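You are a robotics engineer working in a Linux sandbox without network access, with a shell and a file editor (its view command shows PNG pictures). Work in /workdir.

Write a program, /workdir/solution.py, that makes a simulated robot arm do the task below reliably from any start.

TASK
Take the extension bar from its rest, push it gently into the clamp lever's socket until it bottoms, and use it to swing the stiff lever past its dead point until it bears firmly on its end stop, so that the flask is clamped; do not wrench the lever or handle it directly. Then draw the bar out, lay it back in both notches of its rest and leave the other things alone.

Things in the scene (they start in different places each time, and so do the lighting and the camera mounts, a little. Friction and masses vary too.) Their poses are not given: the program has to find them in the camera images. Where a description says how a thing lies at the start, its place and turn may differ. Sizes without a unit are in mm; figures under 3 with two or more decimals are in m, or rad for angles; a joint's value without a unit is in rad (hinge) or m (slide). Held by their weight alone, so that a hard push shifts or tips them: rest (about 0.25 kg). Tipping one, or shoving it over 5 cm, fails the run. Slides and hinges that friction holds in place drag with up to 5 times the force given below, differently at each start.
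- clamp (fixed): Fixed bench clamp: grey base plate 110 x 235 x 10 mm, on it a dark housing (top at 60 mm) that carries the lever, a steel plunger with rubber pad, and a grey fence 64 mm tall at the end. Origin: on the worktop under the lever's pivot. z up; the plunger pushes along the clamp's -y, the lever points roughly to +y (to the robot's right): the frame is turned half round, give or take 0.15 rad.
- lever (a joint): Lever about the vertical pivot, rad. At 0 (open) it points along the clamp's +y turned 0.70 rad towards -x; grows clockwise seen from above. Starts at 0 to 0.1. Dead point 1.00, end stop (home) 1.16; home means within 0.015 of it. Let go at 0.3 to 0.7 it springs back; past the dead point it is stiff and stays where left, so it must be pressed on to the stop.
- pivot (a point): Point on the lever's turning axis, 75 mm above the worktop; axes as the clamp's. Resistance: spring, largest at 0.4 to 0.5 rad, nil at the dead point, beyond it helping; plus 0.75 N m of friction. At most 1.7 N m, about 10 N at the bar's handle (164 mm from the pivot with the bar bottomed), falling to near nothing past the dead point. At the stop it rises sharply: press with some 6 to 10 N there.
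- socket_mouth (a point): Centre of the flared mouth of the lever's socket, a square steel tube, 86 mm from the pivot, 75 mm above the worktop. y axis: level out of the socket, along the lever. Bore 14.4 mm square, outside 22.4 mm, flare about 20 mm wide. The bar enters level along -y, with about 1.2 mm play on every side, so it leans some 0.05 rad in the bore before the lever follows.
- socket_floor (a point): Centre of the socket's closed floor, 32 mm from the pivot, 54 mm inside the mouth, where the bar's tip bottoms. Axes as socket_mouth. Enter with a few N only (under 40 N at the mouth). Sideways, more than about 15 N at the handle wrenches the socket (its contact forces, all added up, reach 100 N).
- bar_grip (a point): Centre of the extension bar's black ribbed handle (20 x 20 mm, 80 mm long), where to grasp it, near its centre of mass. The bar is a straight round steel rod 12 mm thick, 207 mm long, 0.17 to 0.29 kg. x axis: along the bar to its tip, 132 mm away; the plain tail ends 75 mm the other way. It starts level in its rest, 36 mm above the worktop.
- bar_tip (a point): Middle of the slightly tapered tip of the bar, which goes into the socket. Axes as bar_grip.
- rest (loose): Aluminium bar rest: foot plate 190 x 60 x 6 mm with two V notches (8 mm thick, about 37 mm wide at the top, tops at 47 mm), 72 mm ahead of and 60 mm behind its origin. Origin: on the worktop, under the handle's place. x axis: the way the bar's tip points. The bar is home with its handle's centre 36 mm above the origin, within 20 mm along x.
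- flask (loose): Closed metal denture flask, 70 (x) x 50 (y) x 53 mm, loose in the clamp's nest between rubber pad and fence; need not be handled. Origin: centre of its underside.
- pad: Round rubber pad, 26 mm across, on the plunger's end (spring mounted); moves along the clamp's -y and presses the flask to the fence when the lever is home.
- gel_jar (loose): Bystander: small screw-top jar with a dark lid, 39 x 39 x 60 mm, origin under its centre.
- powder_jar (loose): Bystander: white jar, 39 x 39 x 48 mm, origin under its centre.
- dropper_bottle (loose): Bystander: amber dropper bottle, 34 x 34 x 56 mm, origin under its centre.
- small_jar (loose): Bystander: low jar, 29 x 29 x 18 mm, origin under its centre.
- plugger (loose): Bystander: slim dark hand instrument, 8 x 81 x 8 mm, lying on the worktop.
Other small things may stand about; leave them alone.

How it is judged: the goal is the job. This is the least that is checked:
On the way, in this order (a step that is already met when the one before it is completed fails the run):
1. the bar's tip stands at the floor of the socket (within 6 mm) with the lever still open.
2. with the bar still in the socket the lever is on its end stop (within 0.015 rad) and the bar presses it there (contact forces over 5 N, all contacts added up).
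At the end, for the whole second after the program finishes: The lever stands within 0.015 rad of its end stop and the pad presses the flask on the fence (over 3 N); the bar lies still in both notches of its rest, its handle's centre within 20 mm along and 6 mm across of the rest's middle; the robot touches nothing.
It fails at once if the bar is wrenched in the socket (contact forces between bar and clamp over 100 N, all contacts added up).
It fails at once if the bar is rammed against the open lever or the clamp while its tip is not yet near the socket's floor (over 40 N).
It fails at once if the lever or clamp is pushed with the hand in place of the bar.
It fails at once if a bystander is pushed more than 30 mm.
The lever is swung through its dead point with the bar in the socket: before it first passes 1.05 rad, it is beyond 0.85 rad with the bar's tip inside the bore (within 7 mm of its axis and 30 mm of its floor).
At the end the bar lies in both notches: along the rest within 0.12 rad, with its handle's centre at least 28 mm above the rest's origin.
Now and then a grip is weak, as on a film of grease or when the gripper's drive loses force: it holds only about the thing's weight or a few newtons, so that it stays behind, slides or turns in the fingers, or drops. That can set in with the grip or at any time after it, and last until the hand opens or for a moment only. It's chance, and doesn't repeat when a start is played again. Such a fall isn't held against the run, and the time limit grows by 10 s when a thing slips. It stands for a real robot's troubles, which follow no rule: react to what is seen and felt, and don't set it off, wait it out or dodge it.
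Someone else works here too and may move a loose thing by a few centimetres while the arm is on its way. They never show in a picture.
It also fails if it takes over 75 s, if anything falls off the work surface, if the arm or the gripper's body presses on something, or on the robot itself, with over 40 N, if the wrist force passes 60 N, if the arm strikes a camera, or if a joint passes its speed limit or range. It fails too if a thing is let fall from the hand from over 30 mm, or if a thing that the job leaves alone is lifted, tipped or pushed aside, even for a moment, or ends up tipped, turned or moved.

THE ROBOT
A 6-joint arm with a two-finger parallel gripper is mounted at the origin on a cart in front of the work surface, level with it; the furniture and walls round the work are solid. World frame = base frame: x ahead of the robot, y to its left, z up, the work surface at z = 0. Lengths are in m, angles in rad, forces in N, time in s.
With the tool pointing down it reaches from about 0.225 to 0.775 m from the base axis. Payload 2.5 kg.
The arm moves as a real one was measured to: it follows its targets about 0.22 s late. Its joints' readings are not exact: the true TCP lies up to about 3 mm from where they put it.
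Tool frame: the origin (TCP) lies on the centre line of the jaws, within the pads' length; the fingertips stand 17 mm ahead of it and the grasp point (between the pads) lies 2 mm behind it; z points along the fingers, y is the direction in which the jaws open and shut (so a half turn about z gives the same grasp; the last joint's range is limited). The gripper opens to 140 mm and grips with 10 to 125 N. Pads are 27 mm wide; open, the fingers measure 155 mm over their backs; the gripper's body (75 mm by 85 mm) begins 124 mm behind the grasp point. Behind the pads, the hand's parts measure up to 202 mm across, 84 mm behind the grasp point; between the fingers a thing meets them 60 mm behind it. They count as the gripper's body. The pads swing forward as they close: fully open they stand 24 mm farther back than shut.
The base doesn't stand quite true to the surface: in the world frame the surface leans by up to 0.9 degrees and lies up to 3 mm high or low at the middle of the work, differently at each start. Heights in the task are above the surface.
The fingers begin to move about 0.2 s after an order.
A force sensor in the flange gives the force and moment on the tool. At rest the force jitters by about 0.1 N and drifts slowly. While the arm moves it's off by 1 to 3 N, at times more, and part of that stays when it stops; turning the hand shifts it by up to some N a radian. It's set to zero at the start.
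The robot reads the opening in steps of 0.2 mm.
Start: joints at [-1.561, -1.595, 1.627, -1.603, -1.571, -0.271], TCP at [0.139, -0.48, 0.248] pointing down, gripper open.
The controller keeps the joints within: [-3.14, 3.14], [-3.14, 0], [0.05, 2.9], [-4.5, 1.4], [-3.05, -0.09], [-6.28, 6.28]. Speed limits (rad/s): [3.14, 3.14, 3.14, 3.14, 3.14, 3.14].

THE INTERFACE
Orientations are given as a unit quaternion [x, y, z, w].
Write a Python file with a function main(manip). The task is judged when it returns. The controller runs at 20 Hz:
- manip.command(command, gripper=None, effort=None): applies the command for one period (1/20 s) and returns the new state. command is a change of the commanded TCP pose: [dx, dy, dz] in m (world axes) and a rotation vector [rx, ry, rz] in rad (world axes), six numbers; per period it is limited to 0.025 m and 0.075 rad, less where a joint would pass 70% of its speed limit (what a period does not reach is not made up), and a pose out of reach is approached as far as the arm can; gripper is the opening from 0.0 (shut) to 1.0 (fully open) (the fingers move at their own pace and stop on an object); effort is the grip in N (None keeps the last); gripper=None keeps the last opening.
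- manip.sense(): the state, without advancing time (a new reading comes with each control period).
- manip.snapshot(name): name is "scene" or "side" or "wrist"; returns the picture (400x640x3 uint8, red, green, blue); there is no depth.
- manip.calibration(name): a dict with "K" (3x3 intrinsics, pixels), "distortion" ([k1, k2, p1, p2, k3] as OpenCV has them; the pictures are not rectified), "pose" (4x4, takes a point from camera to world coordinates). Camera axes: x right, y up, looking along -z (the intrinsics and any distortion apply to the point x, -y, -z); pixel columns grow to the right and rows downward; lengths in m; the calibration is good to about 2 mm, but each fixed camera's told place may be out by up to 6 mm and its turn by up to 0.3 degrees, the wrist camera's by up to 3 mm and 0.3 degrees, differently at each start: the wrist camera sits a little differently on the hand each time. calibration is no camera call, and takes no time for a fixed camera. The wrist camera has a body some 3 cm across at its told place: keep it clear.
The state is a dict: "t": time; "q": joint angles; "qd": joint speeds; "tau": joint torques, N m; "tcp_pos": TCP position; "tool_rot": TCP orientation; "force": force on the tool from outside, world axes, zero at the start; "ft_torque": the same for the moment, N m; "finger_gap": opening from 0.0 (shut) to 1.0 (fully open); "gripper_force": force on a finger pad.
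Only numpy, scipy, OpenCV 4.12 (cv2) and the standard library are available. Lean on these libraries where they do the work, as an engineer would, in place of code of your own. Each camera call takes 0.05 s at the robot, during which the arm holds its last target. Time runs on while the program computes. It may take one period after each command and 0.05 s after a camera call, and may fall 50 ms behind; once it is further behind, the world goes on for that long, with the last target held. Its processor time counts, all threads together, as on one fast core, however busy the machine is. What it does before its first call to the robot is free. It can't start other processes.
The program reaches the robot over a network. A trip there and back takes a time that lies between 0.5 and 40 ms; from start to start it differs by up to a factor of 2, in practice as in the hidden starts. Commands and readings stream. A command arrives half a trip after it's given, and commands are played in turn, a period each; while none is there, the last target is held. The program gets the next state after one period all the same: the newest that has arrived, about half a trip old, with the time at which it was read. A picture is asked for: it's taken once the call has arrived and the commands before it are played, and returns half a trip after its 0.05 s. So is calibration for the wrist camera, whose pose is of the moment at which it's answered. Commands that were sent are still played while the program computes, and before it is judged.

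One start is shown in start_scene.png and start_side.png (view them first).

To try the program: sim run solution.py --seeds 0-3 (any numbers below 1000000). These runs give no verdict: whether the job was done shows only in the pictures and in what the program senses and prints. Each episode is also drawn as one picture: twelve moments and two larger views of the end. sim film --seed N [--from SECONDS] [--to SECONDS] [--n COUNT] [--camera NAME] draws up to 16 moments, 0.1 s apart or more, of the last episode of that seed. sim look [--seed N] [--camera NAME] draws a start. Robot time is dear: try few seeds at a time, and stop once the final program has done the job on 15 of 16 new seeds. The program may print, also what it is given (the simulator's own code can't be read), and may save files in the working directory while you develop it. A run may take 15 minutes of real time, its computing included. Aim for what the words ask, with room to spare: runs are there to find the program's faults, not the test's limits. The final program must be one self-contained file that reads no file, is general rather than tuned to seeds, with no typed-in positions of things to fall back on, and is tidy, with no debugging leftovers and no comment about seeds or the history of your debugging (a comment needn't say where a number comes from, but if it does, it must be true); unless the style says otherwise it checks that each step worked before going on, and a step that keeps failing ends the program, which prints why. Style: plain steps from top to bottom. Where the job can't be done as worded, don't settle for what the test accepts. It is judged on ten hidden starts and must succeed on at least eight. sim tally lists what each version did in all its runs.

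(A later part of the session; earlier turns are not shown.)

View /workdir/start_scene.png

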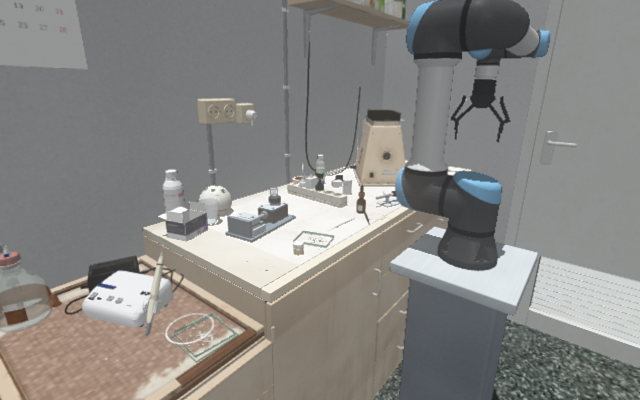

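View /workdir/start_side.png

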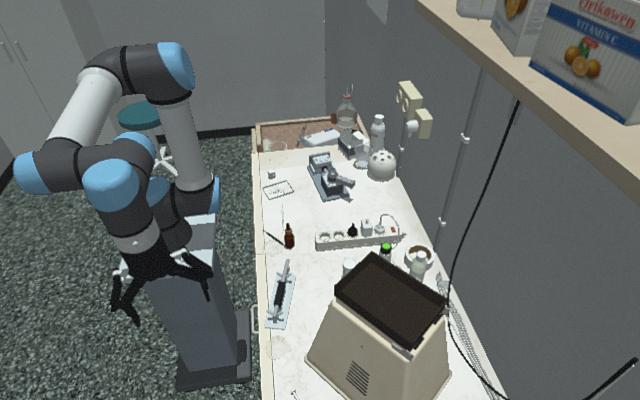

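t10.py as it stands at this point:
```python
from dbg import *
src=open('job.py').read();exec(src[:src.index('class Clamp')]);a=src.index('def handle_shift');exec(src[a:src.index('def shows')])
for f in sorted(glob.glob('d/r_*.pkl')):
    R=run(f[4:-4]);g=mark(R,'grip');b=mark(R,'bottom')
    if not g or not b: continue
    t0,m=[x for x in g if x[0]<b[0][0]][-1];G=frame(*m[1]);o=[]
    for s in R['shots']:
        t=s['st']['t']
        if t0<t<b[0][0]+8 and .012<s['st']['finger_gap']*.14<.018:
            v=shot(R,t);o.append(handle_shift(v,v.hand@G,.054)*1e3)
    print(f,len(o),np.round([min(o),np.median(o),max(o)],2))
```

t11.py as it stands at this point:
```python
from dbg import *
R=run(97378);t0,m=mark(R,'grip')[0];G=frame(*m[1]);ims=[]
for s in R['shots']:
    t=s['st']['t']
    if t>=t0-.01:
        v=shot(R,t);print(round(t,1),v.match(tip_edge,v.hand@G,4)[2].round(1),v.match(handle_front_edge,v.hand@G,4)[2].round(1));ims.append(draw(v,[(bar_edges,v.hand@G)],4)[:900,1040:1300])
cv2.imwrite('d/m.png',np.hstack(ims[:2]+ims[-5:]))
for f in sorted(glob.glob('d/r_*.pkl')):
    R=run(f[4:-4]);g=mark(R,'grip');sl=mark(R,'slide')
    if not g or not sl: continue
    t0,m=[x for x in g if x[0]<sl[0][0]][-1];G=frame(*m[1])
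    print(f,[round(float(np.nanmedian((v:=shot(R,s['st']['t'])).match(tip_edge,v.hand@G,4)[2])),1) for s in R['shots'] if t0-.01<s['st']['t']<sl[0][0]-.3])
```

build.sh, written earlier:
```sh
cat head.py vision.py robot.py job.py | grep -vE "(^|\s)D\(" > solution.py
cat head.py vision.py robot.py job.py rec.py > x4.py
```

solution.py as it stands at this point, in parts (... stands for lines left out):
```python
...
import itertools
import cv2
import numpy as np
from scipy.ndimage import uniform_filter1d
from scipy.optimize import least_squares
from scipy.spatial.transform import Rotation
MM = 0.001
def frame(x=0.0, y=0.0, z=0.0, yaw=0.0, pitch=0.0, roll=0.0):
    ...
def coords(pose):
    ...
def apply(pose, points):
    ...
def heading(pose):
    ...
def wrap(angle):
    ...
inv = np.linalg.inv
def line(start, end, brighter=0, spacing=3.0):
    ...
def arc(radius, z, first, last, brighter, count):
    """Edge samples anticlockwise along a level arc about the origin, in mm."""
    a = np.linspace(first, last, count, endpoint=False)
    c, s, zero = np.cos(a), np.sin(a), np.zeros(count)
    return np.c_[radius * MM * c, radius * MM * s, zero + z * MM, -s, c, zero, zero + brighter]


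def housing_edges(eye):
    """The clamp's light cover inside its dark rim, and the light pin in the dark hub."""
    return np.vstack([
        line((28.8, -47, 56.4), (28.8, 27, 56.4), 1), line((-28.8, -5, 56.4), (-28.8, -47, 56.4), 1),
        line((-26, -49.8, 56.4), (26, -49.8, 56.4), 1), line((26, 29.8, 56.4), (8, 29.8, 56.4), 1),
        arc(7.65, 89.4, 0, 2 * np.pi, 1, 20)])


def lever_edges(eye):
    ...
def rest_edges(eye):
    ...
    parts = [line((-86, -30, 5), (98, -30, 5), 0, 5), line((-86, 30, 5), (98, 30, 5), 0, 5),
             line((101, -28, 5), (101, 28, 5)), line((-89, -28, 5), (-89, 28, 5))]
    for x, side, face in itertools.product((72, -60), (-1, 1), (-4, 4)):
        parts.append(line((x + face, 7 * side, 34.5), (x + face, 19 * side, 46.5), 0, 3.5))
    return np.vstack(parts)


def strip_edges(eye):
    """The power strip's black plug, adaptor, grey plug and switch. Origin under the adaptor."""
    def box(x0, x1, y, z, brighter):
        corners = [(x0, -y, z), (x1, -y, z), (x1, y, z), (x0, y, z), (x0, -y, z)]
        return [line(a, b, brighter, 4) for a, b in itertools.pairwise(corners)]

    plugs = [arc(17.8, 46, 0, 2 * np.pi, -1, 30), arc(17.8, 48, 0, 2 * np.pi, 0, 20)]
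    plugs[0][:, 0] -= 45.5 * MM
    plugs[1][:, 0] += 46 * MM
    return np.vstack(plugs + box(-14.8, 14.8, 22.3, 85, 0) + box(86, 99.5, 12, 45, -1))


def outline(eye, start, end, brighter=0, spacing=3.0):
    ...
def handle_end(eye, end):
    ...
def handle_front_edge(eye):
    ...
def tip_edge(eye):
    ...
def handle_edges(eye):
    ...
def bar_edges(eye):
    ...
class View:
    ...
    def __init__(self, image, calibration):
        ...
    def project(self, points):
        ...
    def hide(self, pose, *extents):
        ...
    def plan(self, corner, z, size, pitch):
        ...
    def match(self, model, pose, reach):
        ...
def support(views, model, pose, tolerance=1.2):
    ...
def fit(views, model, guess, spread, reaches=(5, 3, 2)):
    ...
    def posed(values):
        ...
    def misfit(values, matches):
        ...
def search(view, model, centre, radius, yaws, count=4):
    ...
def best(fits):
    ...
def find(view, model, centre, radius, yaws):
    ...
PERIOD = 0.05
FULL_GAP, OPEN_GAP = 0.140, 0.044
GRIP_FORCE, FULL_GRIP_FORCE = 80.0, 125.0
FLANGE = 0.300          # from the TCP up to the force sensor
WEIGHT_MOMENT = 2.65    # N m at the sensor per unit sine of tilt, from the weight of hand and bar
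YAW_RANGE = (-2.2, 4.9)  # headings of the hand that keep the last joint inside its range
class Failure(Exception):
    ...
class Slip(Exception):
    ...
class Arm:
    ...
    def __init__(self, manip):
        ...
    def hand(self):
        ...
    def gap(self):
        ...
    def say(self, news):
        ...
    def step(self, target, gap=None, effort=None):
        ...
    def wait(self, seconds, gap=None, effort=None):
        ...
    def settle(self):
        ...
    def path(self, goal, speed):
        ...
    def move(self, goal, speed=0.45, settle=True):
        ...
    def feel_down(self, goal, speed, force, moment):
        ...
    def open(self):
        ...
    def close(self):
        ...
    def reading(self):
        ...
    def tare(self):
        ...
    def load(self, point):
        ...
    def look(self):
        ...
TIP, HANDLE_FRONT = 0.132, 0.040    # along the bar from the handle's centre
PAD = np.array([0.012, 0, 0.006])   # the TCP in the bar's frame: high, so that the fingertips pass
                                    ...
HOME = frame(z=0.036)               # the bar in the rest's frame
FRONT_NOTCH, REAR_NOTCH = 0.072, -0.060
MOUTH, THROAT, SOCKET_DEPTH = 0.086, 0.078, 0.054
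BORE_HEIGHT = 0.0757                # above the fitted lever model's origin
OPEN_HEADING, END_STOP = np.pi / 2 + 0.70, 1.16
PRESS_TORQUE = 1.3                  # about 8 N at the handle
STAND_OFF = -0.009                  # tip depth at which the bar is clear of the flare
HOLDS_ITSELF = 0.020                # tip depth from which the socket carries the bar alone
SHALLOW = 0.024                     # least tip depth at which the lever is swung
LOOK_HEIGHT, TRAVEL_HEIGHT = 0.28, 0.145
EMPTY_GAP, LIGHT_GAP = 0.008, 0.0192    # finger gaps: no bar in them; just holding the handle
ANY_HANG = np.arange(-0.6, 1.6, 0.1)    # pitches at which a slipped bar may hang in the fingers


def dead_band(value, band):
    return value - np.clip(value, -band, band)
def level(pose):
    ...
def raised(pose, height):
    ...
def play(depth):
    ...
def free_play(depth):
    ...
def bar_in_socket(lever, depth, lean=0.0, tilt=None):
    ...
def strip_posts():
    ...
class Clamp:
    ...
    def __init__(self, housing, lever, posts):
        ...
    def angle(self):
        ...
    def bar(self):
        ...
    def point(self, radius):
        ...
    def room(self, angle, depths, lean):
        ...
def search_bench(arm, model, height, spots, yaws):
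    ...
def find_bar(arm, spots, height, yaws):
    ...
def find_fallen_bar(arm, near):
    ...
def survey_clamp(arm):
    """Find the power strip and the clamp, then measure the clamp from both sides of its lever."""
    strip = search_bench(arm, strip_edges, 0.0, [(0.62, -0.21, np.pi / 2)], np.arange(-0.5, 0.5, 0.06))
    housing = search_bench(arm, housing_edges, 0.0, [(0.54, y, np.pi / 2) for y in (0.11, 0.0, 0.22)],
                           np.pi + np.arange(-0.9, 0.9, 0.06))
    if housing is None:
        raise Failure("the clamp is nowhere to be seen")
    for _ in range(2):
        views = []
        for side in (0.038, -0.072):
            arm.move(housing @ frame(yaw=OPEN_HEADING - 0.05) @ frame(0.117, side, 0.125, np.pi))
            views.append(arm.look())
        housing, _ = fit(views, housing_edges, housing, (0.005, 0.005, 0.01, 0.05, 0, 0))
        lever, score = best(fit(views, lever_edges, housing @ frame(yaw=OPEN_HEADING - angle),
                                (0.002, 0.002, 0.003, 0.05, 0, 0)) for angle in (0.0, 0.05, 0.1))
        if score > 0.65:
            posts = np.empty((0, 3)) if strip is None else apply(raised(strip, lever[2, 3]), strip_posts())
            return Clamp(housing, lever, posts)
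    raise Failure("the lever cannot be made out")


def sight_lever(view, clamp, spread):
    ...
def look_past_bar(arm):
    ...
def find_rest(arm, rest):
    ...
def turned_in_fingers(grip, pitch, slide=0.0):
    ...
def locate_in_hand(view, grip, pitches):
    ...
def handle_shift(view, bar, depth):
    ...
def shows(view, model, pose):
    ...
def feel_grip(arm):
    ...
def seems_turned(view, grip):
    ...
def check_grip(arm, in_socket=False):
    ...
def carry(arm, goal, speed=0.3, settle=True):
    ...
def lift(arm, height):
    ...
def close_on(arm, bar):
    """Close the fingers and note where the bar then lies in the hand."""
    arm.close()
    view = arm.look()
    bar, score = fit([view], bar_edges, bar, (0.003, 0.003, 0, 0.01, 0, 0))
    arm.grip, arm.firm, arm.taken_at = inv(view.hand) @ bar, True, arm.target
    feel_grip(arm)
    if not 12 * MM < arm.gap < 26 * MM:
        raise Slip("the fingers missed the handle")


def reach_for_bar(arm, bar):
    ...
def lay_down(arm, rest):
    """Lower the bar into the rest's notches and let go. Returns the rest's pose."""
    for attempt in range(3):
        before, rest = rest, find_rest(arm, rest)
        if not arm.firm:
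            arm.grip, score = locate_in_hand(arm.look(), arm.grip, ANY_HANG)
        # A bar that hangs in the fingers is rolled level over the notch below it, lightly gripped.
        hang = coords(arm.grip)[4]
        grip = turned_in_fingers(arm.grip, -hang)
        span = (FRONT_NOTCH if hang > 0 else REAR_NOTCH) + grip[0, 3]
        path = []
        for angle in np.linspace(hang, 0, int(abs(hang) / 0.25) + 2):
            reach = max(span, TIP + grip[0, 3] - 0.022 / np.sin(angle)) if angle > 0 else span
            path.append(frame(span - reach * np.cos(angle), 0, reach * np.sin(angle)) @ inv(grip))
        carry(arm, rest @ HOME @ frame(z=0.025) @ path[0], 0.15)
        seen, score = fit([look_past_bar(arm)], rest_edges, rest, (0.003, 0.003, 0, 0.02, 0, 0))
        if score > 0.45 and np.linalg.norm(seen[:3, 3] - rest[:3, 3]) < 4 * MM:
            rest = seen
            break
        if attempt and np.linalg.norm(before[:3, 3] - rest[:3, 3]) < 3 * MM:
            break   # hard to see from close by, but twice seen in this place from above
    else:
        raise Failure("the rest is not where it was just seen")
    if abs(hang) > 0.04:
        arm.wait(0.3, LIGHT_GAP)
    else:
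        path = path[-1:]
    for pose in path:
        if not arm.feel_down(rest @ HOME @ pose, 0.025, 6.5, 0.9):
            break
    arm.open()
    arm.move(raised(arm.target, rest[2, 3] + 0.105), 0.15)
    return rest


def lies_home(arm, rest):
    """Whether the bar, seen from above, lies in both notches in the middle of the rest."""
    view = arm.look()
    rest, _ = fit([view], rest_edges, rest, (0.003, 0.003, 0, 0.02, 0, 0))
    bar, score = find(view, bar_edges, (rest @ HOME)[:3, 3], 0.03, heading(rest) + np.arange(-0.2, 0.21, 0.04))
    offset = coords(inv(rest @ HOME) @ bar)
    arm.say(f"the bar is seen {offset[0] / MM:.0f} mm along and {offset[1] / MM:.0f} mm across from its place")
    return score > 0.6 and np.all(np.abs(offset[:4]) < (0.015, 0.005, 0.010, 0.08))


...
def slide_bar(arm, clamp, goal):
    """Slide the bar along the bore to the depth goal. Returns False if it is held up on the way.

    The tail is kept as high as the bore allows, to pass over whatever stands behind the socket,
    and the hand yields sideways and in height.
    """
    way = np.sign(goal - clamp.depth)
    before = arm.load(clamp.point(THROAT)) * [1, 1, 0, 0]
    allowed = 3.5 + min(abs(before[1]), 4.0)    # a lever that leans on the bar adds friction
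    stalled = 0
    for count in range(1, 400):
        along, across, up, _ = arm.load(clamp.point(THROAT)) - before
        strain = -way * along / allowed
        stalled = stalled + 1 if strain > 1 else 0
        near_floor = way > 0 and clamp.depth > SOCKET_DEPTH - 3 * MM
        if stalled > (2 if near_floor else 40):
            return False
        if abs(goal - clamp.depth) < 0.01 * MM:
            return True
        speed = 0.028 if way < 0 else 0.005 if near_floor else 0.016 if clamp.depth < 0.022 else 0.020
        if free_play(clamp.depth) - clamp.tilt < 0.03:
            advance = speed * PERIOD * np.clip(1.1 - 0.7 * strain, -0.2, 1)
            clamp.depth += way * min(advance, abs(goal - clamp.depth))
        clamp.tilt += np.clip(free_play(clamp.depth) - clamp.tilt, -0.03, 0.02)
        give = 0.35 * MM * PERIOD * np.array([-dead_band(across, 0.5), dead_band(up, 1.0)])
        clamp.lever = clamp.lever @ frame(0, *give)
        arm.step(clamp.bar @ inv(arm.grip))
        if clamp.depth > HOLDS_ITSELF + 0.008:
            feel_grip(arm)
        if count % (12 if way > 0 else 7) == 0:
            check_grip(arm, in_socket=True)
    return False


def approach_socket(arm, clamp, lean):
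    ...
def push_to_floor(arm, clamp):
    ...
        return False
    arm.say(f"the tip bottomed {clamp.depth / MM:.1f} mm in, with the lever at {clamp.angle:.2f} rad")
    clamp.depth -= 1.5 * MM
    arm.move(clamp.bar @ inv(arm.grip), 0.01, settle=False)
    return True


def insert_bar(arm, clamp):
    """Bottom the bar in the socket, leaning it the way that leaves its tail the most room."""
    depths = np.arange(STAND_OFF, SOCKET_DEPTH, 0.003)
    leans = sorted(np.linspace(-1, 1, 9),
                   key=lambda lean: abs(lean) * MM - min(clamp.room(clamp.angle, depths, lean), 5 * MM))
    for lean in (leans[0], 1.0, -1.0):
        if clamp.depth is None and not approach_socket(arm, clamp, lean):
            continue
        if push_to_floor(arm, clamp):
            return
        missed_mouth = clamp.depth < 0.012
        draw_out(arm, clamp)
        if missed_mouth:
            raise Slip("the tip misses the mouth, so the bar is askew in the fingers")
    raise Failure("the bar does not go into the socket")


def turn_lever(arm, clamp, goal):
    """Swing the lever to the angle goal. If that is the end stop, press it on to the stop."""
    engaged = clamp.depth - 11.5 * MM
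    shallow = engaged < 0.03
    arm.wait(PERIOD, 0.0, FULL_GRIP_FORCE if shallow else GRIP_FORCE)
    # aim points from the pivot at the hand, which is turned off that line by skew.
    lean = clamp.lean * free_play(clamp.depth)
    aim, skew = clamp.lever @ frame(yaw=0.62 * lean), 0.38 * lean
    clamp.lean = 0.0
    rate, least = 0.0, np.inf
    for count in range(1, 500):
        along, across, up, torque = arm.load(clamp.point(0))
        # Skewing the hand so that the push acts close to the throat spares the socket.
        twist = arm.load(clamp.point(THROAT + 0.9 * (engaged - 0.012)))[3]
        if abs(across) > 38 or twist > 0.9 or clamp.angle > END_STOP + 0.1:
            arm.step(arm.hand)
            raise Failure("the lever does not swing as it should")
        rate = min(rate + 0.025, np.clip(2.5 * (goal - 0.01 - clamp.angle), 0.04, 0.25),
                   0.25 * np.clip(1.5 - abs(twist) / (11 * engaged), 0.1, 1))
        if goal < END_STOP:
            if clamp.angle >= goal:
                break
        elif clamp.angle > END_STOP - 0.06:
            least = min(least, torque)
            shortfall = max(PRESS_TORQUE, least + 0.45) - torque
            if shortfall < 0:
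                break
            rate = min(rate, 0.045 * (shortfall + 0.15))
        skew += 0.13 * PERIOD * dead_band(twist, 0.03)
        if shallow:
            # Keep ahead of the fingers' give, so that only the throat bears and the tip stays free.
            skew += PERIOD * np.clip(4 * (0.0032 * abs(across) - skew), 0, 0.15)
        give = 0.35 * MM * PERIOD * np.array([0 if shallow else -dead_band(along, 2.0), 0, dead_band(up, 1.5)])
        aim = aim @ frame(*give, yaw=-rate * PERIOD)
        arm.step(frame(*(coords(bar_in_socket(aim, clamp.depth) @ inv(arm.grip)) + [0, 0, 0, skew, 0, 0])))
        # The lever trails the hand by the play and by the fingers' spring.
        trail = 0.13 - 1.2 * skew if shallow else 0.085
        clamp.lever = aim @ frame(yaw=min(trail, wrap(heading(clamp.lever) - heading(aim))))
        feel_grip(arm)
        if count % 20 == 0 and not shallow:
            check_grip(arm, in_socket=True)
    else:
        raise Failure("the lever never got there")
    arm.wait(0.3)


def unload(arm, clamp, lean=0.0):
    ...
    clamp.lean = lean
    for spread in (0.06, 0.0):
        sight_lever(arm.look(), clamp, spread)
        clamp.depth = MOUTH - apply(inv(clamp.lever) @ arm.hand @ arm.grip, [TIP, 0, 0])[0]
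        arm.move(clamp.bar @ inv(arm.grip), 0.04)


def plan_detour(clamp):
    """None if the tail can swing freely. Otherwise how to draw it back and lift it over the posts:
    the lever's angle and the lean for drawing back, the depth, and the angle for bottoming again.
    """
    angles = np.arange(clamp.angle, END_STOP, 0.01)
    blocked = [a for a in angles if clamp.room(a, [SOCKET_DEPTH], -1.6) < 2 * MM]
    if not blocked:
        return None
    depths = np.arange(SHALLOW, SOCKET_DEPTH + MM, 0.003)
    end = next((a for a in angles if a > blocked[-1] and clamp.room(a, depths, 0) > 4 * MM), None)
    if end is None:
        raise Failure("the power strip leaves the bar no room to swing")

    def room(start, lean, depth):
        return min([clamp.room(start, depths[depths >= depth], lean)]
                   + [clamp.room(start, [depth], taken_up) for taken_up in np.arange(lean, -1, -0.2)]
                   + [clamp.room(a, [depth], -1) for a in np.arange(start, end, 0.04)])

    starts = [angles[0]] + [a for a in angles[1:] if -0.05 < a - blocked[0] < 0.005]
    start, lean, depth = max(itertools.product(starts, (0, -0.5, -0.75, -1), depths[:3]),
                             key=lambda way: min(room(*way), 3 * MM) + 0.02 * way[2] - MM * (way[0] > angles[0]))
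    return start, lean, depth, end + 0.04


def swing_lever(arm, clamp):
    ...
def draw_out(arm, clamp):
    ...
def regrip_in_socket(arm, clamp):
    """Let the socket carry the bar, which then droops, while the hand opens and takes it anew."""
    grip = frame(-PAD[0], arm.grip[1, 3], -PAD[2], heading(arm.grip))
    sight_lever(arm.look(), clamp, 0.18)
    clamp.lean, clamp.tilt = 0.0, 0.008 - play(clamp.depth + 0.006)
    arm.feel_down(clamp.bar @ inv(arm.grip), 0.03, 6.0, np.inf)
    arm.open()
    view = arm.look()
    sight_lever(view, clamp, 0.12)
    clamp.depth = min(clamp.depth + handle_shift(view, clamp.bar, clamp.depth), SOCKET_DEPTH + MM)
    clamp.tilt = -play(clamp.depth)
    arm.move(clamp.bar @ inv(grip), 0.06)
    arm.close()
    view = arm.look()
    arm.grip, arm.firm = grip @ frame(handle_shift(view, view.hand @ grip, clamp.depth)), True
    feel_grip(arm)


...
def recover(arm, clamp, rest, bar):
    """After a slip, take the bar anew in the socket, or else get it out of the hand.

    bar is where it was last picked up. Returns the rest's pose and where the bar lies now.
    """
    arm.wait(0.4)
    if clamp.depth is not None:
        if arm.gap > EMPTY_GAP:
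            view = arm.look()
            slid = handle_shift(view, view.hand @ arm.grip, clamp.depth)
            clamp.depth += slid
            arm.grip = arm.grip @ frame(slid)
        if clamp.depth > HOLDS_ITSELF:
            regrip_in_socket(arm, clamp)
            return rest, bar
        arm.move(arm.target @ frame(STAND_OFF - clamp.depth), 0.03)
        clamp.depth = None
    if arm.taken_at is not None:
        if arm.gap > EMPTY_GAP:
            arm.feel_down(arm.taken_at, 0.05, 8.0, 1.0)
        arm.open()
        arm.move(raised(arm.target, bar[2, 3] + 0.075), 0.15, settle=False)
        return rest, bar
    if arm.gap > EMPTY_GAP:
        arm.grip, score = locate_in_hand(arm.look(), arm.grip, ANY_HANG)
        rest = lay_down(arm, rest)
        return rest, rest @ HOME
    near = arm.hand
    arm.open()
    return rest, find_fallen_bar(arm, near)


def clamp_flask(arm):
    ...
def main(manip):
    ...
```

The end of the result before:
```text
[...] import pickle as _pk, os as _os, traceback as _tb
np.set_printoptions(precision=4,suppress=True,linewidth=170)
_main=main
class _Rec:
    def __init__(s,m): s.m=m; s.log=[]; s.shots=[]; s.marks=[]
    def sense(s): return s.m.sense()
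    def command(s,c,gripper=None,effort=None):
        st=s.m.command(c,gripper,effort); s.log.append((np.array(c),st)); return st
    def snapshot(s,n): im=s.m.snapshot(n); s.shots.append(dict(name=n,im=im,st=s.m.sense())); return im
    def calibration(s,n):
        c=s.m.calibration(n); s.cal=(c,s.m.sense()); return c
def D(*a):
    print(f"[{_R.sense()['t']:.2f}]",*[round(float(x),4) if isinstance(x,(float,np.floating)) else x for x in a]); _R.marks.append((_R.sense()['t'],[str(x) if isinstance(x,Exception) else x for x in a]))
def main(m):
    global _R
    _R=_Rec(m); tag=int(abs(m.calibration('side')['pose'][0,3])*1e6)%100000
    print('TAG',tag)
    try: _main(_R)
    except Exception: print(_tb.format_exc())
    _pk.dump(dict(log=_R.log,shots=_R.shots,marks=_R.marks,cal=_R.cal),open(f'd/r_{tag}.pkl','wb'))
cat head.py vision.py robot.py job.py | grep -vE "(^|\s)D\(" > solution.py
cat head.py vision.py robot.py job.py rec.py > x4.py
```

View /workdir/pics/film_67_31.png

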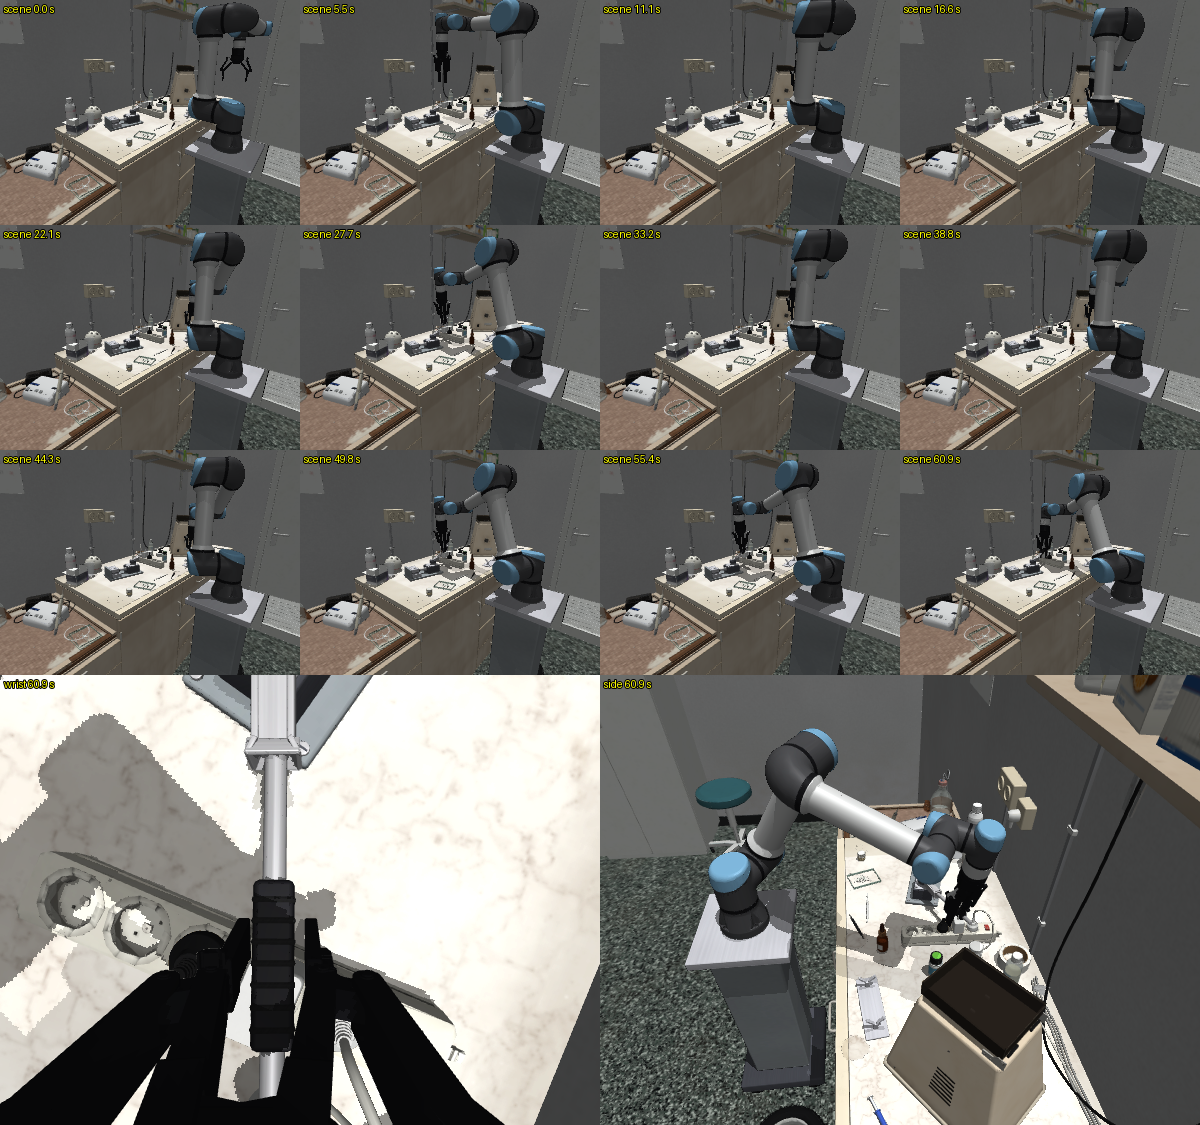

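```bash
cd /workdir; cat > t10.py <<'E'
import pickle,glob,numpy as np
exec(open('solution.py').read())
np.set_printoptions(precision=4,suppress=True,linewidth=170)
seen=set()
for f in sorted(glob.glob('d/r_*.pkl')):
    R=pickle.load(open(f,'rb'))
    if not isinstance(R,dict) or 'marks' not in R: continue
    M=[m[1] for m in R['marks']]
    g=lambda *k:[m for m in M if all(isinstance(a,str) and a==b for a,b in zip(m,k))]
    try: s=g('search','strip_edges')[0]; h=g('search','housing_edges')[-1]; l=g('lever')[-1]
    except Exception: continue
    lever=frame(*l[1]); c=Clamp(frame(*h[2]),lever,apply(raised(frame(*s[2]),lever[2,3]),strip_posts()))
    depths=np.arange(STAND_OFF,SOCKET_DEPTH,0.003)
    r=[c.room(c.angle,depths,x) for x in (-1,0,1)]
    print(f,l[1][:4],round(l[3],3),np.array(r)*1e3,'grip',[ (round(m[1][1]*1e3,1),round(m[2],2)) for m in g('grip')],[round(m[1],4) for m in g('bottom')], len(g('tip off')), len(g('detour')))
E
python3 t10.py; cat dbg.py; ls d/*.txt; sim tally | tail -30
```

```text
d/r_111.pkl [ 0.55    0.1358 -0.0009 -0.9346] 0.046 [11.8682 23.3473 42.8517] grip [(np.float64(1.0), np.float64(0.99)), (np.float64(0.8), np.float64(0.93))] [np.float64(0.0555)] 0 0
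d/r_11256.pkl [ 0.5682  0.1713  0.0015 -1.1629] -0.003 [23.5657 23.7429 30.6067] grip [(np.float64(-0.2), np.float64(0.97)), (np.float64(0.2), np.float64(0.88))] [np.float64(0.0563)] 1 0
d/r_12911.pkl [ 0.5397  0.1929  0.0046 -0.778 ] 0.063 [50. 50. 50.] grip [(np.float64(0.6), np.float64(0.99))] [np.float64(0.0555)] 0 0
d/r_14661.pkl [ 0.5971  0.1079  0.002  -1.1378] 0.074 [-5.6125 -5.9601  2.7992] grip [(np.float64(-0.3), np.float64(0.97))] [np.float64(0.0552), np.float64(0.0556)] 0 1
d/r_17844.pkl [ 0.5289  0.1344  0.0016 -1.1025] 0.022 [9.844  4.9492 9.2866] grip [(np.float64(-0.9), np.float64(0.83))] [np.float64(0.055)] 0 0
d/r_18884.pkl [ 0.5446  0.1565 -0.0003 -1.0699] 0.04 [19.8493 21.7222 31.4853] grip [(np.float64(0.8), np.float64(0.88))] [np.float64(0.055)] 0 0
d/r_22786.pkl [ 0.59    0.2642 -0.0016 -0.7619] 0.019 [50. 50. 50.] grip [(np.float64(0.1), np.float64(0.96))] [np.float64(0.0553)] 0 0
d/r_4467.pkl [ 0.6318  0.125   0.0006 -0.6712] 0.067 [50. 50. 50.] grip [(np.float64(-0.5), np.float64(0.92))] [np.float64(0.0549), np.float64(0.0562)] 0 1
d/r_6221.pkl [ 0.5901  0.1477  0.0042 -0.764 ] 0.058 [50. 50. 50.] grip [(np.float64(2.2), np.float64(0.84)), (np.float64(2.0), np.float64(0.5))] [np.float64(0.0553), np.float64(0.0553)] 0 0
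d/r_73768.pkl [ 0.5599  0.1482 -0.0008 -1.0252] 0.032 [11.9823 16.695  34.0336] grip [(np.float64(0.2), np.float64(0.87))] [np.float64(0.0552)] 1 0
d/r_77294.pkl [ 0.5557  0.2632  0.0046 -0.7941] 0.044 [50. 50. 50.] grip [(np.float64(1.1), np.float64(0.79))] [np.float64(0.0551)] 0 0
d/r_82956.pkl [ 0.5522  0.125   0.0033 -0.8216] 0.028 [ 9.2005 40.7328 50.    ] grip [(np.float64(1.5), np.float64(0.88))] [np.float64(0.0551)] 0 0
d/r_90265.pkl [ 0.5903  0.1012  0.0061 -0.7869] 0.057 [22.5988 47.3472 50.    ] grip [(np.float64(0.3), np.float64(0.7))] [np.float64(0.0555), np.float64(0.0546)] 0 1
d/r_91180.pkl [ 0.5701  0.1138  0.006  -1.0402] 0.052 [-2.9733 -5.7225 15.3514] grip [(np.float64(-0.9), np.float64(0.93)), (np.float64(-0.7), np.float64(0.56))] [np.float64(0.0566), np.float64(0.0544)] 0 1
d/r_92893.pkl [ 0.5995  0.1215  0.0029 -1.1521] 0.053 [-0.7486 -5.9537 10.7645] grip [(np.float64(-0.2), np.float64(0.92))] [np.float64(0.0553), np.float64(0.0542)] 0 1
d/r_95680.pkl [ 0.6041  0.2414 -0.0026 -0.5699] 0.005 [50. 50. 50.] grip [(np.float64(-0.4), np.float64(0.79)), (np.float64(-0.5), np.float64(0.83)), (np.float64(-0.5), np.float64(0.87))] [np.float64(0.0551)] 0 0
d/r_96636.pkl [ 0.5608  0.2624  0.0034 -0.6975] 0.068 [50. 50. 50.] grip [(np.float64(0.7), np.float64(0.85))] [np.float64(0.0555)] 0 0
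d/r_96936.pkl [ 0.5802  0.117   0.0006 -0.7653] 0.007 [31.6881 50.     50.    ] grip [(np.float64(1.7), np.float64(0.9))] [np.float64(0.0549), np.float64(0.0556)] 0 1
d/r_97378.pkl [ 0.5719  0.1308  0.0048 -1.3633] 0.023 [25.0248 13.6529  2.2489] grip [(np.float64(-2.1), np.float64(0.93))] [] 1 0
from vision import *
import pickle,glob,time
np.set_printoptions(precision=4,suppress=True,linewidth=170)
def hand_of(st):
    T=np.eye(4);T[:3,:3]=Rotation.from_quat(st['tool_rot']).as_matrix()@np.diag([1,-1,-1]);T[:3,3]=st['tcp_pos'];return T
def mk(s):
    v=View(s['im'],s['cal']);v.raw=s['im'];H=hand_of(s['st']);g=s['st']['finger_gap']*70
    for k in (1,-1):
        v.hide(H,(-18,18),(k*(g-4),k*(g+14)),(-20,25))
        v.hide(H,(-24,24),(k*(g-4),k*(g+45)),(25,60))
        v.hide(H,(-24,24),(k*10,k*(g+45)),(60,110))
    return v
def draw(v,items,k=2):
    im=cv2.resize(v.raw[:,:,::-1],None,fx=k,fy=k,interpolation=cv2.INTER_CUBIC)
    m=cv2.resize(v.clear,None,fx=k,fy=k)==0; im[m]=im[m]//2+np.uint8([50,0,0])
    for model,pose in items:
        pts,n,off,_=v.match(model,pose,2)
        if len(pts):
          for p,o in zip(v.project(apply(pose,pts)),off):
            cv2.circle(im,tuple(int(x) for x in np.round((p+.5)*k-.5)),1,(0,255,0) if abs(o)<1.2 else (0,0,255),-1)
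    return im
def run(tag):
    R=pickle.load(open(f'd/r_{tag}.pkl','rb'));c,st=R['cal'];mount=inv(hand_of(st))@c['pose']
    for s in R['shots']: s['cal']=dict(c,pose=hand_of(s['st'])@mount)
    return R
def shot(R,t):
    s=[s for s in R['shots'] if s['st']['t']<=t+.001][-1];v=mk(s);v.hand=hand_of(s['st']);return v
def mark(R,n): return [m for m in R['marks'] if m[1][0]==n]
d/last.txt
d/log1.txt
d/log2.txt
d/log3.txt
versions 1-17: 49 runs
version 18, xi.py: 1 runs, on seeds 23; peak wrist force 25 N, highest fall 0 mm, largest shift of a thing to be left alone 0 mm
version 19, xi.py: 1 runs, on seeds 24; peak wrist force 21 N, highest fall 0 mm, largest shift of a thing to be left alone 0 mm
version 20, xi.py: 1 runs, on seeds 25; peak wrist force 26 N, highest fall 4 mm, largest shift of a thing to be left alone 2 mm
version 21, xi.py: 1 runs, on seeds 26; peak wrist force 18 N, highest fall 96 mm, largest shift of a thing to be left alone 0 mm
version 22, x4.py: 1 runs, on seeds 25; peak wrist force 26 N, highest fall 0 mm, largest shift of a thing to be left alone 0 mm
version 23, xt.py: 1 runs, on seeds 12; peak wrist force 19 N, highest fall 0 mm, largest shift of a thing to be left alone 0 mm
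version 24, xi.py: 1 runs, on seeds 25; peak wrist force 31 N, highest fall 1 mm, largest shift of a thing to be left alone 0 mm
version 25, xt.py: 2 runs, on seeds 27-28; peak wrist force 20 N, highest fall 0 mm, largest shift of a thing to be left alone 0 mm
version 26, xi.py: 1 runs, on seeds 29; peak wrist force 18 N, highest fall 91 mm, largest shift of a thing to be left alone 0 mm
version 27, xi.py: 1 runs, on seeds 30; peak wrist force 27 N, highest fall 40 mm, largest shift of a thing to be left alone 0 mm
version 28, xt.py: 1 runs, on seeds 27; peak wrist force 6 N, highest fall 0 mm, largest shift of a thing to be left alone 0 mm
version 29, x4.py: 6 runs, on seeds 31-36; peak wrist force 60 N, highest fall 0 mm, largest shift of a thing to be left alone 0 mm
The program as it stands hasn't run.
```

```bash
cd /workdir; cat > t11.py <<'E'
import numpy as np
exec(open('solution.py').read())
np.set_printoptions(precision=1,suppress=True,linewidth=190)
def mk(x,y,h,a):
    lever=frame(x,y,0.0,h); hous=frame(x,y,0,h-OPEN_HEADING+a)
    return Clamp(hous,lever,apply(frame(0.665,-0.132,0,-0.03),strip_posts()))
c=mk(0.5903,0.0758,-1.2013,0.0776)
ds=np.arange(0.012,0.055,0.003); print('   ',ds*1e3)
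for a in (0.0,0.0776,0.15,0.2,0.22,0.24,0.26,0.3):
  for lean in (-1,0,1): print(a,lean,np.array([c.room(a,[d],lean) for d in ds])*1e3)
rng=np.random.default_rng(0); n=0
depths=np.arange(STAND_OFF,SOCKET_DEPTH,0.003)
for i in range(400):
    a=rng.uniform(0,.1); c=mk(rng.uniform(.52,.635),rng.uniform(.07,.27),-0.87-a+rng.uniform(-.45,.45),a)
    r=[c.room(c.angle,depths,l) for l in (-1,-.5,0,.5,1)]
    if max(r)<0:
        n+=1; rs=max(c.room(c.angle,depths[depths<0.022],l) for l in (-1,0,1))
        e=next((x for x in np.arange(a,1,.01) if c.room(x,depths[depths>0.02],-1)>MM),None)
        print((c.lever[:2,3]*1e3),round(heading(c.lever),2),round(a,2),'room',round(max(r)*1e3,1),'shallow',round(rs*1e3,1),'end',round(e,2), 'swing', round(1e3*min(c.room(x,[0.021],0) for x in np.arange(a,e+.01,.02)),1))
print(n/400)
E
python3 t11.py; grep -hE "detour|turned|sight lever" d/log1.txt d/log2.txt d/last.txt | grep -A3 detour | cut -c1-120 | head -50
```

```text
    [12. 15. 18. 21. 24. 27. 30. 33. 36. 39. 42. 45. 48. 51. 54.]
0.0 -1 [  2.3   2.6   2.9   3.3  -1.1  -4.7  -7.2  -9.3 -10.1 -10.2  -9.8  -8.9  -8.4  -7.5  -6. ]
0.0 0 [  2.2   2.5   2.8   3.1  -0.8  -3.7  -6.6  -8.9 -10.3 -10.3 -10.3 -10.3  -7.7  -6.4  -5.8]
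0.0 1 [-0.1  0.2  1.4  1.7 -3.3 -5.7 -5.6 -6.  -5.4 -5.9 -7.  -7.9 -5.4 -4.9 -5.5]
0.0776 -1 [  2.    2.3   2.6   2.9  -1.3  -5.   -7.8  -9.9 -10.3 -10.3  -9.6 -10.5  -9.8  -9.2  -8.7]
0.0776 0 [  2.    2.3   2.6   3.   -1.3  -4.5  -7.5  -9.  -10.  -10.  -10.  -10.   -9.2  -8.5  -8.5]
0.0776 1 [ -6.   -5.8  -5.9  -5.6  -1.7  -3.7  -6.8  -9.   -9.7 -10.2  -9.8 -10.3  -9.6  -8.9  -8.1]
0.15 -1 [ 3.5  3.8  4.1  4.4  0.1 -2.9 -2.1 -4.  -4.7 -5.6 -5.6 -5.7 -5.9 -5.5 -6. ]
0.15 0 [  2.1   2.4   2.7   3.   -1.3  -5.   -7.6  -9.3 -10.  -10.  -10.  -10.   -9.5  -9.3  -8.5]
0.15 1 [  1.7   2.    2.3   2.6  -1.5  -4.5  -7.5  -9.6 -10.2 -10.1 -10.4  -9.5 -10.3  -9.8  -8.7]
0.2 -1 [11.3 11.8 12.1 12.8  8.5  5.4  3.3  2.   4.   3.5  2.2  1.   0.  -0.8 -0.3]
0.2 0 [ 2.   2.3  2.6  2.9 -1.3 -2.4 -5.2 -5.2 -5.2 -5.3 -5.6 -5.6 -5.6 -5.6 -5. ]
0.2 1 [  2.    2.3   2.6   3.   -1.3  -5.   -7.8  -9.4  -9.8  -9.9 -10.4  -7.9  -7.1  -6.5  -5.8]
0.22 -1 [15.4 15.7 16.3 16.6 12.1  8.6  6.3  5.1  4.6  6.9  6.6  5.8  4.8  4.   3.3]
0.22 0 [ 1.9  2.3  2.6  2.9 -1.4 -2.1 -2.3 -2.3 -3.1 -3.1 -3.1 -3.1 -3.1 -1.8 -1.7]
0.22 1 [ 2.1  2.4  2.7  3.1 -1.2 -4.9 -7.4 -8.9 -9.9 -8.4 -6.4 -5.7 -5.7 -5.6 -5.6]
0.24 -1 [19.5 19.8 20.3 20.6 16.2 11.9  9.5  8.1  7.3  7.1 10.1 10.   9.2  8.8  8.1]
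0.24 0 [ 1.9  2.2  2.5  2.8 -1.4 -2.   0.2  0.9  1.7  1.7  1.7  1.7  1.7  1.7  1.7]
0.24 1 [ 2.2  2.5  2.8  3.2 -1.1 -4.9 -6.7 -8.1 -6.4 -5.4 -5.3 -5.7 -4.7 -3.9 -3.2]
0.26 -1 [23.8 24.1 24.5 24.8 20.  15.5 12.8 11.2 10.3  9.8  9.7 12.8 13.5 12.8 12.8]
0.26 0 [1.8 2.1 2.4 2.7 0.6 1.7 1.7 2.5 5.4 5.9 6.5 6.5 6.5 6.5 6.5]
0.26 1 [ 2.3  2.6  2.9  3.2 -1.1 -4.3 -5.7 -5.6 -3.7 -4.9 -3.5 -2.3 -1.3 -0.5  1.2]
0.3 -1 [31.4 31.7 32.  32.3 28.2 23.2 20.5 18.6 17.1 16.1 15.7 15.5 14.9 17.7 20.1]
0.3 0 [ 5.9  6.3  6.5  7.1  7.5  7.5  8.4  8.4  9.3  9.3 10.1 13.1 14.4 15.3 15.3]
0.3 1 [ 2.4  2.7  3.   3.3 -1.1 -1.6 -1.6  0.7  2.9  4.7  6.1  7.3  8.3  9.1  9.8]
[611.6 116.1] -1.32 0.05 room -5.3 shallow 5.0 end 0.15 swing 10.6
[560.3 104.2] -1.07 0.1 room -2.5 shallow 7.9 end 0.24 swing 9.8
[627.9  89. ] -1.34 0.02 room -9.4 shallow -0.4 end 0.19 swing 3.8
[589.8 108.3] -1.29 0.08 room -5.2 shallow 4.3 end 0.12 swing 10.1
[613.8 113.4] -1.3 0.05 room -5.4 shallow 4.5 end 0.18 swing 9.9
[623. 104.] -1.25 0.06 room -5.1 shallow 2.5 end 0.29 swing -1.8
[578.7 100.7] -1.21 0.09 room -5.4 shallow 3.4 end 0.17 swing 9.2
[608.3  85.9] -1.29 0.07 room -10.0 shallow -0.5 end 0.19 swing 4.0
[610.9 125. ] -1.28 0.03 room -1.2 shallow 7.6 end 0.16 swing 12.4
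[541.6  88.1] -1.02 0.0 room -5.6 shallow 4.2 end 0.1 swing 10.0
[608.3  73.5] -1.23 0.03 room -10.3 shallow -2.4 end 0.24 swing 1.3
[585.2  89.2] -1.2 0.01 room -8.7 shallow 0.7 end 0.12 swing 6.5
[605.6 110.2] -1.33 0.09 room -5.8 shallow 3.9 end 0.16 swing 9.7
[632.1  86.2] -1.22 0.02 room -4.4 shallow 3.4 end 0.33 swing -5.8
[535.1  70.9] -1.01 0.06 room -5.9 shallow 2.2 end 0.15 swing 7.5
[595.5  72.4] -1.28 0.0 room -9.4 shallow -0.4 end 0.08 swing 1.9
[566.7  88.7] -1.2 0.06 room -3.3 shallow 5.1 end 0.09 swing 7.8
[630.6  70.6] -1.35 0.1 room -10.3 shallow -2.4 end 0.32 swing -0.1
[579.   74.3] -1.19 0.08 room -8.7 shallow -0.3 end 0.17 swing 3.4
0.0475
    [29.07] detour 0.0571 0.3471 0.5871 0.2971 0 0.024 0.6671 0.0029
    [31.77] turned 0.2972 1.9874
    [31.83] sight lever [ 0.0003 -0.0012  0.      0.0959  0.      0.    ] 0.9254 0.2924
    [32.88] sight lever [-0.0013  0.0005  0.     -0.0024  0.      0.    ] 0.9385 0.2948
--
    [29.11] detour 0.0528 0.0828 0.2628 0.0528 0 0.024 0.3328 0.0064
    [29.16] sight lever [-0.0012  0.0001  0.     -0.0068  0.      0.    ] 1.0 0.0596
    [29.92] sight lever [-0.0001 -0.      0.     -0.0002  0.      0.    ] 1.0 0.0598
    [35.77] turned 0.3728 2.0866
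--
    [29.31] detour 0.0736 0.0736 0.2736 0.0736 0 0.024 0.3536 -0.0011
    [29.36] sight lever [ 0.0005  0.      0.     -0.0018  0.      0.    ] 0.8154 0.0754
    [30.16] sight lever [-0.      0.0003  0.     -0.005   0.      0.    ] 0.7077 0.0804
    [38.47] turned 0.3946 2.3425
```

```bash
cd /workdir; cp job.py job_bak29.py; cat > ed.py <<'E'
s=open('job.py').read()
def rep(a,b):
    global s
    assert s.count(a)==1,(s.count(a),a)
    s=s.replace(a,b)
rep("""SHALLOW = 0.024                     # least tip depth at which the lever is swung
""","""PART_WAY = 0.021                    # deepest that the tip goes with the tail at its highest
SHALLOW = 0.024                     # least tip depth to which a bottomed bar is drawn back
""")
rep("""    D('tip off', coords(turned), score, support([view], bar_edges, view.hand @ grip))
    shift = np.linalg.norm(apply(turned, [TIP, 0, 0]) - apply(grip, [TIP, 0, 0]))
    return shift > 4 * MM and score > support([view], bar_edges, view.hand @ grip) + 0.03
""","""    _, unturned_score = fit([view], bar_edges, view.hand @ grip, (0, 0.001, 0, 0.005, 0, 0), (4, 2))
    D('tip off', coords(turned), score, unturned_score)
    shift = np.linalg.norm(apply(turned, [TIP, 0, 0]) - apply(grip, [TIP, 0, 0]))
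    return shift > 4 * MM and score > unturned_score + 0.03
""")
rep("""    bar, score = fit([view], bar_edges, bar, (0.003, 0.003, 0, 0.01, 0, 0))
    arm.grip, arm.firm, arm.taken_at = inv(view.hand) @ bar, True, arm.target
    D('grip', coords(arm.grip), score, arm.gap""","""    bar, _ = best(fit([view], bar_edges, bar @ frame(0, aside * MM), (0.003, 0.003, 0, 0.01, 0, 0))
                  for aside in (0, -2, 2))
    arm.grip, arm.firm, arm.taken_at = inv(view.hand) @ bar, True, arm.target
    D('grip', coords(arm.grip), _, arm.gap""")
rep("""            arm.grip, score = locate_in_hand(arm.look(), arm.grip, ANY_HANG)
            D('in hand', coords(arm.grip), score)""","""            arm.grip, _ = locate_in_hand(arm.look(), arm.grip, ANY_HANG)
            D('in hand', coords(arm.grip), _)""")
rep("""        arm.grip, score = locate_in_hand(arm.look(), arm.grip, ANY_HANG)
        D('in hand', coords(arm.grip), score)""","""        arm.grip, _ = locate_in_hand(arm.look(), arm.grip, ANY_HANG)
        D('in hand', coords(arm.grip), _)""")
rep("""    arm.say(f"the bar is seen {offset[0] / MM:.0f} mm along and {offset[1] / MM:.0f} mm across from its place")""",
"""    along, across = np.abs(offset[:2]) / MM
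    arm.say(f"the bar is seen {along:.0f} mm along and {across:.0f} mm across from its place")""")
rep("""    before = arm.load(clamp.point(THROAT)) * [1, 1, 0, 0]
""","""    limit = np.array([1.5, np.inf, 0, 0])       # how much of the load at the start is taken as zero
    before = np.clip(arm.load(clamp.point(THROAT)), -limit, limit)
""")
a=s.index("def insert_bar(");b=s.index("def turn_lever(")
s=s[:a]+s[b:]
rep("def plan_detour(clamp):",'''def edge_past_strip(arm, clamp):
    """Enter part way, tail high, and turn the lever just far enough for the tail to come down."""
    depths = np.arange(PART_WAY, SOCKET_DEPTH + MM, 0.003)
    if not slide_bar(arm, clamp, max(PART_WAY, clamp.depth + MM)):
        return
    for _ in range(2):
        angle = next((a for a in np.arange(clamp.angle, END_STOP, 0.01) if clamp.room(a, depths, -1) > 3 * MM), None)
        if angle is None:
            raise Failure("the power strip leaves the bar no room to bottom")
        arm.say(f"turning the lever to {angle:.2f} rad first, as the power strip keeps the bar from bottoming")
        turn_lever(arm, clamp, angle)
        unload(arm, clamp, -1.0)
        if clamp.room(clamp.angle, depths, -1) > 0:
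            return


def insert_bar(arm, clamp):
    """Bottom the bar in the socket, leaning it the way that leaves its tail the most room."""
    depths = np.arange(STAND_OFF, SOCKET_DEPTH + MM, 0.003)
    leans = np.linspace(-1, 1, 9)
    if clamp.depth is None:
        cramped = all(clamp.room(clamp.angle, depths, lean) < 0 for lean in leans)
    else:
        cramped = clamp.room(clamp.angle, depths[depths > clamp.depth], clamp.lean) < 0
    if cramped:
        depths = depths[depths < PART_WAY + MM]
    roomiest = max(leans, key=lambda lean: min(clamp.room(clamp.angle, depths, lean), 5 * MM) - abs(lean) * MM)
    D('leans', roomiest, cramped, clamp.room(clamp.angle, depths, roomiest))
    for lean in (roomiest, 1.0, -1.0):
        if clamp.depth is None and not approach_socket(arm, clamp, lean):
            continue
        if cramped:
            edge_past_strip(arm, clamp)
        if push_to_floor(arm, clamp):
            return
        missed_mouth = clamp.depth < 0.012
        draw_out(arm, clamp)
        if missed_mouth:
            raise Slip("the tip misses the mouth, so the bar is askew in the fingers")
    raise Failure("the bar does not go into the socket")


def plan_detour(clamp):''')
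rep("""    start, lean, depth = max(itertools.product(starts, (0, -0.5, -0.75, -1), depths[:3]),""",
"""    tries = depths[:3] if end < 0.85 else depths[1:3]   # well in, if it is to be over the dead point
    start, lean, depth = max(itertools.product(starts, (0, -0.5, -0.75, -1), tries),""")
rep("""    arm.move(clamp.bar @ inv(grip), 0.06)
    arm.close()
""","""    if not arm.feel_down(clamp.bar @ inv(grip), 0.04, 8.0, np.inf):
        arm.move(frame(z=5 * MM) @ arm.target, 0.05)
        grip = inv(arm.target) @ clamp.bar
    arm.settle()
    arm.close()
""")
open('job.py','w').write(s)
E
python3 ed.py && sh build.sh && sim run x4.py --seeds 31 2>&1 | cut -c1-170
```

```text
seed 31: ran (53.54 s, 0.91 s of it while the program computed)
  peaks (forces smoothed over 0.04 s; joint_speed as a share of its limit): {'wrist_N': 24.02, 'joint_speed': 0.49}
  printed:
    TAG 62218
    [2.21] search bar_edges [ 0.3804 -0.3714  0.0347  1.7049  0.      0.    ] 0.8492
    [4.61] search strip_edges [ 0.6669 -0.1312  0.0036 -0.0335  0.      0.    ] 0.9327
    [6.43] search housing_edges [0.5935 0.077  0.0057 2.8784 0.     0.    ] 1.0
    [9.29] lever [ 0.5923  0.0766  0.0047 -1.2011  0.      0.    ] 0.9306 0.0767
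    [13.30] bar [ 0.3832 -0.3677  0.0358  1.6979  0.      0.    ] 1.0092 0.8592
    [14.35] bar near [-0.0001  0.0002  0.     -0.0012  0.      0.    ] 0.8173
    [16.05] grip [-0.0121 -0.0025 -0.0063 -0.0048 -0.0007  0.0004] 0.831 0.0161 79.9624
    [16.05] leans 0.5 True -0.0007
    [22.67] slide -0.0018 0.208 [ 0.4877 -0.2456 -1.7829] 0.0047
    [23.22] slide 0.0062 0.208 [ 0.3389 -0.2013 -1.2684] 0.0046
    [23.77] slide 0.0142 0.208 [ 0.1709 -0.2174 -0.6853] 0.0045
     24.3 s  turning the lever to 0.23 rad first, as the power strip keeps the bar from bottoming
    [24.77] swing 0.0767 0.0396 [-0.2709 -1.2327 -0.139   0.1212  0.0265] 0.021 0.0135
    [25.27] swing 0.0767 0.0507 [ -4.8758 -17.8184  -2.4604   1.5711   0.225 ] 0.021 0.0135
    [25.77] swing 0.0886 0.0652 [ -4.2302 -19.7347  -2.7284   1.6903   0.1983] 0.021 0.0135
    [26.27] swing 0.114 0.076 [ -4.4277 -20.8609  -1.7688   1.7665   0.1792] 0.021 0.0135
    [26.77] swing 0.138 0.0856 [ -4.0571 -21.945   -1.9548   1.8356   0.1632] 0.021 0.0135
    [27.27] swing 0.1611 0.0944 [ -3.6274 -22.9739  -2.3183   1.9038   0.1539] 0.021 0.0136
    [27.77] swing 0.1858 0.1022 [ -3.426  -23.8948  -2.1497   1.9719   0.1513] 0.021 0.0136
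    [28.27] swing 0.2103 0.1098 [ -3.2121 -24.7644  -2.0877   2.0184   0.1332] 0.021 0.0136
    [28.93] turned 0.2293 2.096
    [28.98] sight lever [-0.0008 -0.0012  0.     -0.0243  0.      0.    ] 0.68 0.2536
    [30.68] sight lever [ 0.0013  0.0017  0.     -0.0065  0.      0.    ] 0.64 0.2601
    [31.18] unloaded 0.0197 [-0.552  -1.6109  0.7035  0.1989] 129.0703
    [31.63] slide 0.0271 0.1316 [-2.1283  0.095   2.2863] 0.0038
    [32.18] slide 0.0363 0.0747 [-0.6691  1.1313  1.0097] 0.0039
    [32.73] slide 0.0462 0.0472 [-2.6577  2.0667  5.3065] 0.004
    [33.29] slide 0.0512 0.0385 [-4.5814  1.9745  7.7873] 0.0052
    [33.84] slide 0.0525 0.0366 [-4.2625  0.8328  2.0954] 0.006
    [34.34] slide 0.0536 0.035 [-5.0695  0.5943  1.4625] 0.0061
    [34.60] bottom 0.0539
     34.6 s  the tip bottomed 53.9 mm in, with the lever at 0.26 rad
    [35.50] swing 0.2601 -0.0112 [  1.374  -11.5345  -4.8282   1.1176  -0.0773] 0.0524 0.0135
    [36.00] swing 0.3791 -0.0074 [  1.2698 -19.3327  -6.8624   2.1165   0.1141] 0.0524 0.0135
    [36.55] swing 0.5041 -0.0029 [ -0.4718 -21.0471  -3.7164   2.2444   0.0647] 0.0524 0.0135
    [37.05] swing 0.6291 -0.0023 [ -1.8279 -21.3328  -2.5707   2.2329   0.0254] 0.0524 0.0135
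    [37.60] swing 0.7541 -0.0023 [ -2.8654 -20.1948  -2.2713   2.0853  -0.001 ] 0.0524 0.0135
    [38.10] swing 0.8791 -0.0033 [ -3.4306 -17.9564  -0.6101   1.7633  -0.0916] 0.0524 0.0135
    [38.66] swing 1.0041 -0.0089 [ -3.2181 -14.0982  -0.7072   1.3382  -0.1144] 0.0524 0.0135
    [39.16] swing 1.1021 -0.0134 [-2.5393 -9.0015  0.6753  0.862  -0.058 ] 0.0524 0.0135
    [39.71] swing 1.1179 -0.0139 [-1.9114 -8.1762  1.4357  0.8026 -0.0319] 0.0524 0.0135
    [40.21] swing 1.1278 -0.0157 [ -0.9467 -12.406   -0.2548   1.242   -0.0329] 0.0524 0.0135
    [40.66] turned 1.1286 1.4123
    [40.72] sight lever [ 0.001   0.0016  0.     -0.0417  0.      0.    ] 0.8615 1.1703
    [41.67] sight lever [-0.0012  0.0003  0.      0.001   0.      0.    ] 0.9375 1.1693
    [41.92] unloaded 0.0517 [ 0.7277  0.1119 -0.306   0.0579] 128.8906
     41.9 s  the lever was pressed with 1.41 N m and is seen at 1.17 rad
    [42.42] slide 0.0391 0.0649 [ 0.2705 -0.048  -0.4926] 0.0039
    [42.97] slide 0.0251 0.1543 [ 0.4644 -0.0708 -0.51  ] 0.0039
    [43.58] slide 0.0127 0.208 [-0.3367 -0.0873 -0.8484] 0.0038
    [44.12] slide -0.0013 0.208 [-0.2824 -0.0681 -1.1568] 0.0038
    [47.73] rest [ 0.0039 -0.0024 -0.0065 -0.0037  0.      0.    ] 0.9178
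    [49.09] rest near [ 0.0016 -0.0002  0.      0.0046  0.      0.    ] 0.7403
    [50.54] laid 0.0 [-3.2021 -3.5868  1.2277  0.1322 -0.1464 -0.0931]
    [52.19] home [-0.0001  0.0001 -0.0007 -0.0075  0.      0.    ] 0.8952
     52.1 s  the bar is seen 0 mm along and 0 mm across from its place
    Done: the lever is on its end stop and the bar is back in its rest.
seed 31 drawn, picture: /workdir/pics/film_68_31.png
1 run
```

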